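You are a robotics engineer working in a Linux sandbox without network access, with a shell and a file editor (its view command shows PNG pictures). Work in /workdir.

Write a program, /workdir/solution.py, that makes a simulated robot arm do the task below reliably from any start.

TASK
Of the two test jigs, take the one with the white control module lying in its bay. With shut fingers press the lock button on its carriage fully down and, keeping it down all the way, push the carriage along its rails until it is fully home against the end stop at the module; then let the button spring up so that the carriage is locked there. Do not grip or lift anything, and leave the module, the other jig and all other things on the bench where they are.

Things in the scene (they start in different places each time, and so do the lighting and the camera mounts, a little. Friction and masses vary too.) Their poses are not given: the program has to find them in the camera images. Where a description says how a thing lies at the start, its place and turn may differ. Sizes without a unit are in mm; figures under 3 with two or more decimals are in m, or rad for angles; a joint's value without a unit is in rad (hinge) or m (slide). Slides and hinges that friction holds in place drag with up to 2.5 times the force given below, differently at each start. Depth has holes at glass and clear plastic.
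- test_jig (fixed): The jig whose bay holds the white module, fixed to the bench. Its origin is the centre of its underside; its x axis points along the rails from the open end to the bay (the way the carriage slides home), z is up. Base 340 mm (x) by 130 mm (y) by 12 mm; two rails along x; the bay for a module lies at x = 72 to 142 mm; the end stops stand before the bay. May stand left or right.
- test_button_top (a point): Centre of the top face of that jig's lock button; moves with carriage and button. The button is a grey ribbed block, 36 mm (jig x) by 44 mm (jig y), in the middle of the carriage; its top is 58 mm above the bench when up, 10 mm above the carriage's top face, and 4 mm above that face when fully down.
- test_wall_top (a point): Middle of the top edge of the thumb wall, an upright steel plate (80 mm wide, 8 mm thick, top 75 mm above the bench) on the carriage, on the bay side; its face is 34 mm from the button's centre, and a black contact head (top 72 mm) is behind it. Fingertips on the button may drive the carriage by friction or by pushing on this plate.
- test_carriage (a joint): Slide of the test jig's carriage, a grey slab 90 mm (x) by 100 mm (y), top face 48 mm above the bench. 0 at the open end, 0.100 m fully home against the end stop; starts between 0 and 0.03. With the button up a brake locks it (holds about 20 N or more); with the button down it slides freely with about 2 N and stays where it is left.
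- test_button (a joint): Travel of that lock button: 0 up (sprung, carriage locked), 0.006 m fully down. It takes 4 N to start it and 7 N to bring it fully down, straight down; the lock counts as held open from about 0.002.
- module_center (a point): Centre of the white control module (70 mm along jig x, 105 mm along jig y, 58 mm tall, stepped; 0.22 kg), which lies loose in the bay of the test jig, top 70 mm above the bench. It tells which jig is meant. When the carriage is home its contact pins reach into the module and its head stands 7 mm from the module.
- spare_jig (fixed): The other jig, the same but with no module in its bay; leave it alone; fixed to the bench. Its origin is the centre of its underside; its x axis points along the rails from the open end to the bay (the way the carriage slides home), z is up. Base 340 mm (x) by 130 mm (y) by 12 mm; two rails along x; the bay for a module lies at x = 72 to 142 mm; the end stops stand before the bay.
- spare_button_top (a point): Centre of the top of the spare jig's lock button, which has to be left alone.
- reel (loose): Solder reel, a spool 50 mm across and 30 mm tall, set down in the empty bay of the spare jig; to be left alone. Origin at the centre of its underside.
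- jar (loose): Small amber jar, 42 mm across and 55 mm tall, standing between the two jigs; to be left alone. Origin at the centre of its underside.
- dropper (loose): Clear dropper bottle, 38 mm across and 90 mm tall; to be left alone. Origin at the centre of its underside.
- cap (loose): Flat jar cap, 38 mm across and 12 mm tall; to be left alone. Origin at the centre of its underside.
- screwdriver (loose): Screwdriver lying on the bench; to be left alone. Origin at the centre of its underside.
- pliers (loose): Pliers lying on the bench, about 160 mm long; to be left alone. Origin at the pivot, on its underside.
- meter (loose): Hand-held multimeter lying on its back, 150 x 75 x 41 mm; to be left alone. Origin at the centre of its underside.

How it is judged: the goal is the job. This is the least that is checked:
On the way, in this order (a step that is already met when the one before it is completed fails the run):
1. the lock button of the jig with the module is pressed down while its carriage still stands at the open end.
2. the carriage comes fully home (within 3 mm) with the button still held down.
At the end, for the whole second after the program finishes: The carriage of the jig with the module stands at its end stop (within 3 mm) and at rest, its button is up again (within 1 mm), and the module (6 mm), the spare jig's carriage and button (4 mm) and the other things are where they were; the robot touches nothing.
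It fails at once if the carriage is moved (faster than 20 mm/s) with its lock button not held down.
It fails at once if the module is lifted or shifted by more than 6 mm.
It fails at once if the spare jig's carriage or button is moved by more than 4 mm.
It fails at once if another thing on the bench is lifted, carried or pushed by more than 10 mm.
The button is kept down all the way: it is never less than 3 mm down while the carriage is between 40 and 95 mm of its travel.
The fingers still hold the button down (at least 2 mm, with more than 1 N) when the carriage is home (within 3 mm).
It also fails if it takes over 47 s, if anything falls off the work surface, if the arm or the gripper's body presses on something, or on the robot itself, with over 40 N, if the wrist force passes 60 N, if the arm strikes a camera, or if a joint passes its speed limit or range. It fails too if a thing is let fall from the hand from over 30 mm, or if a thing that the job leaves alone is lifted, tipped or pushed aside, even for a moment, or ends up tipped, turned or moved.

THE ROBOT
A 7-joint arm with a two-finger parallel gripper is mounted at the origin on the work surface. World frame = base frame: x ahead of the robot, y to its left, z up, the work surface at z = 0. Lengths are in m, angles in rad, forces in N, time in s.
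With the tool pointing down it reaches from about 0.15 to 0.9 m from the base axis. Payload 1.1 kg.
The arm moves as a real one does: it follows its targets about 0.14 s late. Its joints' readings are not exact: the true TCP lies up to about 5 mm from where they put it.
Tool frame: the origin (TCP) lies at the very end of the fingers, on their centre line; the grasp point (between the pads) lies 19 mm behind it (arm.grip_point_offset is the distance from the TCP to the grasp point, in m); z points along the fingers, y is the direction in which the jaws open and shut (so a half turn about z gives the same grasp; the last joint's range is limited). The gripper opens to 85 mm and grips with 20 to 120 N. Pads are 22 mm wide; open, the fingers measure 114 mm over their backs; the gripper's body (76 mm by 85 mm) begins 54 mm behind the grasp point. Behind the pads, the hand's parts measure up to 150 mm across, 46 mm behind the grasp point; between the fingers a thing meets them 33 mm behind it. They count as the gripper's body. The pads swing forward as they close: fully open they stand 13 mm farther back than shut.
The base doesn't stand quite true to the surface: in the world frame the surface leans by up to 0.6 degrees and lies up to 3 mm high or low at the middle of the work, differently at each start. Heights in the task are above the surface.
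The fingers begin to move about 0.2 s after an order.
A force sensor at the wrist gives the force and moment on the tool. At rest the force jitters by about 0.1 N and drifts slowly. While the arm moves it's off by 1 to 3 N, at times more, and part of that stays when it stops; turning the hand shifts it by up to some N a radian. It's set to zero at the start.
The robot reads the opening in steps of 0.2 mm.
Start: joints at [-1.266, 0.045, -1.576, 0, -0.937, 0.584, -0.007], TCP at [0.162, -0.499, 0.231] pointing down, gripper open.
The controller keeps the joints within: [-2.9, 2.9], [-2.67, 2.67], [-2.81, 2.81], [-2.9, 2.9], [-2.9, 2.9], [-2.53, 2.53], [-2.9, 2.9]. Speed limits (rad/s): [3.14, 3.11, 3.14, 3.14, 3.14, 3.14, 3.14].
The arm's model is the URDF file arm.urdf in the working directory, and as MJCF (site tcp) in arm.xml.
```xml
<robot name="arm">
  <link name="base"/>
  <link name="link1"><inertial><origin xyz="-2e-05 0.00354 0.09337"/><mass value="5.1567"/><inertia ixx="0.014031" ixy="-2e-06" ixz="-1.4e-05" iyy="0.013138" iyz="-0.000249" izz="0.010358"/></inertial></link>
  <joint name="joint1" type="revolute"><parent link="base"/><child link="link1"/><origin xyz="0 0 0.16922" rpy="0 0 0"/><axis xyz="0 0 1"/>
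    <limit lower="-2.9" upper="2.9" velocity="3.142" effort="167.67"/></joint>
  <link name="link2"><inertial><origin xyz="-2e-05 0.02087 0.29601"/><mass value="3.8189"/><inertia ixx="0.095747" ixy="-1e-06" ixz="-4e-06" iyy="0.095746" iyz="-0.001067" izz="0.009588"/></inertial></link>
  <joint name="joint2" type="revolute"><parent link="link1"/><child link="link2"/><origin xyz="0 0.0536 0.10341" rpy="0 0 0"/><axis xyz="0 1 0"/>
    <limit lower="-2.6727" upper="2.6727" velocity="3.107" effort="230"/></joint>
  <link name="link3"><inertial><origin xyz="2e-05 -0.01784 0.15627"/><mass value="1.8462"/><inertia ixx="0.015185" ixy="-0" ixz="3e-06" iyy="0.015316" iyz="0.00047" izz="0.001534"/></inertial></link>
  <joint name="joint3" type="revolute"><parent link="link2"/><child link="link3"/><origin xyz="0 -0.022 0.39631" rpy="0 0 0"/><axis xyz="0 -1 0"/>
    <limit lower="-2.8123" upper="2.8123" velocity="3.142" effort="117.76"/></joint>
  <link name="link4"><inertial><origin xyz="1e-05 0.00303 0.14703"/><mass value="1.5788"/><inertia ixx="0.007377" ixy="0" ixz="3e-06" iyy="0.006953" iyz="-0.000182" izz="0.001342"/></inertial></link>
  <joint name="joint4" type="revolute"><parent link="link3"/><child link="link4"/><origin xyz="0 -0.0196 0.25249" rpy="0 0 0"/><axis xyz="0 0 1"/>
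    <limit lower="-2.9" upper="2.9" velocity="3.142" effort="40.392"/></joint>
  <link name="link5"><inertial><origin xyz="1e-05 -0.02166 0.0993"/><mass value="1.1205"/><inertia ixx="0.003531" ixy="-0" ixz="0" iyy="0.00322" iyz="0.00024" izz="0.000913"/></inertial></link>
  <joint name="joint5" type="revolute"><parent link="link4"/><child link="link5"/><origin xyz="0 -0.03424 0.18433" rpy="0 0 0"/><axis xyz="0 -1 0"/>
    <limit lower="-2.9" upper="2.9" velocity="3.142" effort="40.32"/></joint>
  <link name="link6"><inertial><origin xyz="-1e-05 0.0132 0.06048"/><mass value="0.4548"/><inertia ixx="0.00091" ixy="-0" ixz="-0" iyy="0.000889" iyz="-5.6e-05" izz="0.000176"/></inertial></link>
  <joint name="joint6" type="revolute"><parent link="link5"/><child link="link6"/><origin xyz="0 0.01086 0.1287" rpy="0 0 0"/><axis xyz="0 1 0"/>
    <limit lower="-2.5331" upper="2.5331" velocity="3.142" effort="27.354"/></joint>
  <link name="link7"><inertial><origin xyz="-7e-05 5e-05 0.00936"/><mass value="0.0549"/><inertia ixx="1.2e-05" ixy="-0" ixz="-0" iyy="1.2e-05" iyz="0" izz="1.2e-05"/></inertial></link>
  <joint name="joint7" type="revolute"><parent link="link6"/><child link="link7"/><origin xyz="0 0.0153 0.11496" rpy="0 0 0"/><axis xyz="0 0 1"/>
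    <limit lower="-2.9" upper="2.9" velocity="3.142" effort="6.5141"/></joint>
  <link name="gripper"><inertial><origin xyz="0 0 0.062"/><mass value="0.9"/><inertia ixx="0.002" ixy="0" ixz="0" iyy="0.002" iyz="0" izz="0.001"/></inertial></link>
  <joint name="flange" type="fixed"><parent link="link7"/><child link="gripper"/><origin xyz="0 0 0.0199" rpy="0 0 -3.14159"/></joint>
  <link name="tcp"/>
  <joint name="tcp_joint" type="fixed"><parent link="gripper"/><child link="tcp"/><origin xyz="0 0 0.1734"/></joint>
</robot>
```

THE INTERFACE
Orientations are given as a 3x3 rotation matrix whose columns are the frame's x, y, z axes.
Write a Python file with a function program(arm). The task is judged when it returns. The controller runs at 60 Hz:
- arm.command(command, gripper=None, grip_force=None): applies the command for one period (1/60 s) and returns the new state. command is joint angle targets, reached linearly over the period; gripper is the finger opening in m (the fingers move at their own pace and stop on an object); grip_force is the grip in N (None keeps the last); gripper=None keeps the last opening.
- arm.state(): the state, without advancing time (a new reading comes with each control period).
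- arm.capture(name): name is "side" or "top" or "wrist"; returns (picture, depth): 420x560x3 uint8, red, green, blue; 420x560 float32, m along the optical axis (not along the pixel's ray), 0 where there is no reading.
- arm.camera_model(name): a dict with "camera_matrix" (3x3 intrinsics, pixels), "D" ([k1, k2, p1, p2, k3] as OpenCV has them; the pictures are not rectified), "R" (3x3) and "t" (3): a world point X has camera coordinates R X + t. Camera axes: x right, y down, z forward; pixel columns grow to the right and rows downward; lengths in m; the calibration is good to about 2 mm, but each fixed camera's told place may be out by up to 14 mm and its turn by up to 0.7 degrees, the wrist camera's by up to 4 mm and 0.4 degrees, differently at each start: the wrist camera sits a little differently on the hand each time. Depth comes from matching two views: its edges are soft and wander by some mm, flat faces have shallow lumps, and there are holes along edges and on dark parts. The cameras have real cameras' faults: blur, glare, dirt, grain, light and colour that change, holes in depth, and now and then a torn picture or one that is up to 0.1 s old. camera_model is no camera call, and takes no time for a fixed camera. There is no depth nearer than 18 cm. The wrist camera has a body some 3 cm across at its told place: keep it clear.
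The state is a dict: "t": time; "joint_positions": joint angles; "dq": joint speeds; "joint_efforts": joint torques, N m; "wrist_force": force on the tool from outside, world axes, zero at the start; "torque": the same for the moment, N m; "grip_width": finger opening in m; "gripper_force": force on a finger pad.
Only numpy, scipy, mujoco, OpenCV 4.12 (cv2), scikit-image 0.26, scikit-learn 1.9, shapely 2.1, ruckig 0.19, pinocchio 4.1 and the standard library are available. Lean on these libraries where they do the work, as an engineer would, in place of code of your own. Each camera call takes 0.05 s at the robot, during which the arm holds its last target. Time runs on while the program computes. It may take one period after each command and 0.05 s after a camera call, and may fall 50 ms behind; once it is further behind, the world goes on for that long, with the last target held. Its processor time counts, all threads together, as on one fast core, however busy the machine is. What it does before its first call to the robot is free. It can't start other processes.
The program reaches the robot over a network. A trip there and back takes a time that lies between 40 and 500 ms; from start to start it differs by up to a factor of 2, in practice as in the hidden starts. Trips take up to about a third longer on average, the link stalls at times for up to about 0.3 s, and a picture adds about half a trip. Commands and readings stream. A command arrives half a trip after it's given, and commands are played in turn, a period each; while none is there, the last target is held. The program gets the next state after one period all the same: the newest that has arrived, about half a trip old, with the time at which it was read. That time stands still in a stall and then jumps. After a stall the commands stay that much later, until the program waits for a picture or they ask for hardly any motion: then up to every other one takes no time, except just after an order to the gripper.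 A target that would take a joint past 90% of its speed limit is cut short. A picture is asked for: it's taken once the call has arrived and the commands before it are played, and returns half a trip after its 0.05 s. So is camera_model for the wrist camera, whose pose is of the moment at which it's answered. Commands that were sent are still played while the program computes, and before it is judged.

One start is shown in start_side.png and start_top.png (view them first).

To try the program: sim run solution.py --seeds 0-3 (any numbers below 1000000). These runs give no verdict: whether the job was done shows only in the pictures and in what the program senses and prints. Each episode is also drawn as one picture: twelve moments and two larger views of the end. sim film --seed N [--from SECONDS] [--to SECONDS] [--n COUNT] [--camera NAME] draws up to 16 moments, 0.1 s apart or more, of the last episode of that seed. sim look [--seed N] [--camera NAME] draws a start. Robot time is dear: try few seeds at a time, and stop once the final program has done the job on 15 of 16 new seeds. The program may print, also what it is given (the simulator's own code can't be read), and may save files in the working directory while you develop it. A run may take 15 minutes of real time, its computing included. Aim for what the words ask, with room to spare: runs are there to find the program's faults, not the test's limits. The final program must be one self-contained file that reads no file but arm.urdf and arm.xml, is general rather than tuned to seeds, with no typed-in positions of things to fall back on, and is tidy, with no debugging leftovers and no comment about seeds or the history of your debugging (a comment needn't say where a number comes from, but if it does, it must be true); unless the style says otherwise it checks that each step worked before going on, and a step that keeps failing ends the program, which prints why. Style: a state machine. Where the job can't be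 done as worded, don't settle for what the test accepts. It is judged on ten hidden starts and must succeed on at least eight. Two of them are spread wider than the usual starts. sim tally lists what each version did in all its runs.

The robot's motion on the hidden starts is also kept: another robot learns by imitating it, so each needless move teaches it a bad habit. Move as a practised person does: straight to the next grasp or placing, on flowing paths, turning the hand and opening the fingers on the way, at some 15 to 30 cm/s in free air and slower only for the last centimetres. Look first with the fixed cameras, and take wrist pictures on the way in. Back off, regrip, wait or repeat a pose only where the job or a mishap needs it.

View /workdir/start_side.png

View /workdir/start_top.png

```bash
cd /workdir; ls -la; cat arm.xml; sim --help; sim run --help; sim look --help; nproc
```

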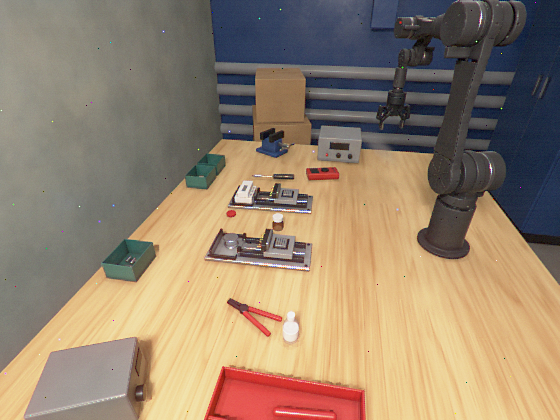

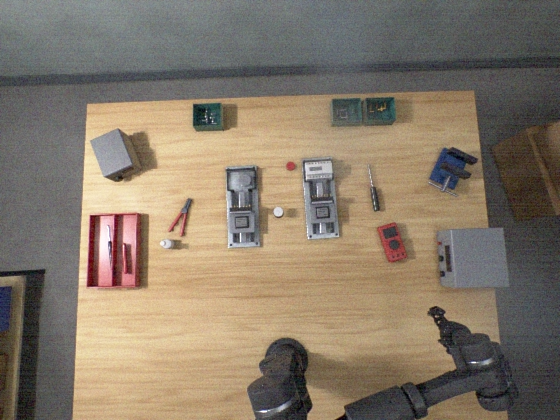

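```text
total 804
drwxr-xr-x  3 agent agent   4096 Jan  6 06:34 .
drwxr-xr-x 23 root  root    4096 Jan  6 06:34 ..
-rw-r--r--  1 agent agent   3468 Jan  1  1970 arm.urdf
-rw-r--r--  1 agent agent   2405 Jan  1  1970 arm.xml
drwxr-xr-x  2 agent agent   4096 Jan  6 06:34 pics
-rw-r--r--  1 agent agent 373631 Jan  1  1970 start_side.png
-rw-r--r--  1 agent agent 423617 Jan  1  1970 start_top.png
<mujoco model="arm">
  <compiler angle="radian" eulerseq="XYZ"/>
  <worldbody>
    <body name="link1" pos="0 0 0.16922" euler="0 0 0">
      <joint name="joint1" axis="0 0 1" range="-2.9 2.9" armature="4.3"/>
      <inertial pos="-2e-05 0.00354 0.09337" mass="5.1567" fullinertia="0.014031 0.013138 0.010358 -2e-06 -1.4e-05 -0.000249"/>
      <body name="link2" pos="0 0.0536 0.10341" euler="0 0 0">
        <joint name="joint2" axis="0 1 0" range="-2.6727 2.6727" armature="7.18"/>
        <inertial pos="-2e-05 0.02087 0.29601" mass="3.8189" fullinertia="0.095747 0.095746 0.009588 -1e-06 -4e-06 -0.001067"/>
        <body name="link3" pos="0 -0.022 0.39631" euler="0 0 0">
          <joint name="joint3" axis="0 -1 0" range="-2.8123 2.8123" armature="2.51"/>
          <inertial pos="2e-05 -0.01784 0.15627" mass="1.8462" fullinertia="0.015185 0.015316 0.001534 -0 3e-06 0.00047"/>
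          <body name="link4" pos="0 -0.0196 0.25249" euler="0 0 0">
            <joint name="joint4" axis="0 0 1" range="-2.9 2.9" armature="0.595"/>
            <inertial pos="1e-05 0.00303 0.14703" mass="1.5788" fullinertia="0.007377 0.006953 0.001342 0 3e-06 -0.000182"/>
            <body name="link5" pos="0 -0.03424 0.18433" euler="0 0 0">
              <joint name="joint5" axis="0 -1 0" range="-2.9 2.9" armature="0.262"/>
              <inertial pos="1e-05 -0.02166 0.0993" mass="1.1205" fullinertia="0.003531 0.00322 0.000913 -0 0 0.00024"/>
              <body name="link6" pos="0 0.01086 0.1287" euler="0 0 0">
                <joint name="joint6" axis="0 1 0" range="-2.5331 2.5331" armature="0.147"/>
                <inertial pos="-1e-05 0.0132 0.06048" mass="0.4548" fullinertia="0.00091 0.000889 0.000176 -0 -0 -5.6e-05"/>
                <body name="link7" pos="0 0.0153 0.11496" euler="0 0 0">
                  <joint name="joint7" axis="0 0 1" range="-2.9 2.9" armature="0.0121"/>
                  <inertial pos="-7e-05 5e-05 0.00936" mass="0.0549" fullinertia="1.2e-05 1.2e-05 1.2e-05 -0 -0 0"/>
                  <body name="gripper" pos="0 0 0.0199" euler="0 0 -3.14159">
                    <inertial pos="0 0 0.062" mass="0.9" diaginertia="0.002 0.002 0.001"/>
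                    <site name="tcp" pos="0 0 0.1734"/>
                  </body>
                </body>
              </body>
            </body>
          </body>
        </body>
      </body>
    </body>
  </worldbody>
</mujoco>usage: sim [-h] {run,look,film,tally} ...

positional arguments:
  {run,look,film,tally}

options:
  -h, --help            show this help message and exit
usage: sim run [-h] [--seeds SEEDS] [--film] program

positional arguments:
  program

options:
  -h, --help     show this help message and exit
  --seeds SEEDS
  --film
usage: sim look [-h] [--seed SEED] [--camera CAMERA]

options:
  -h, --help       show this help message and exit
  --seed SEED
  --camera CAMERA
4
```

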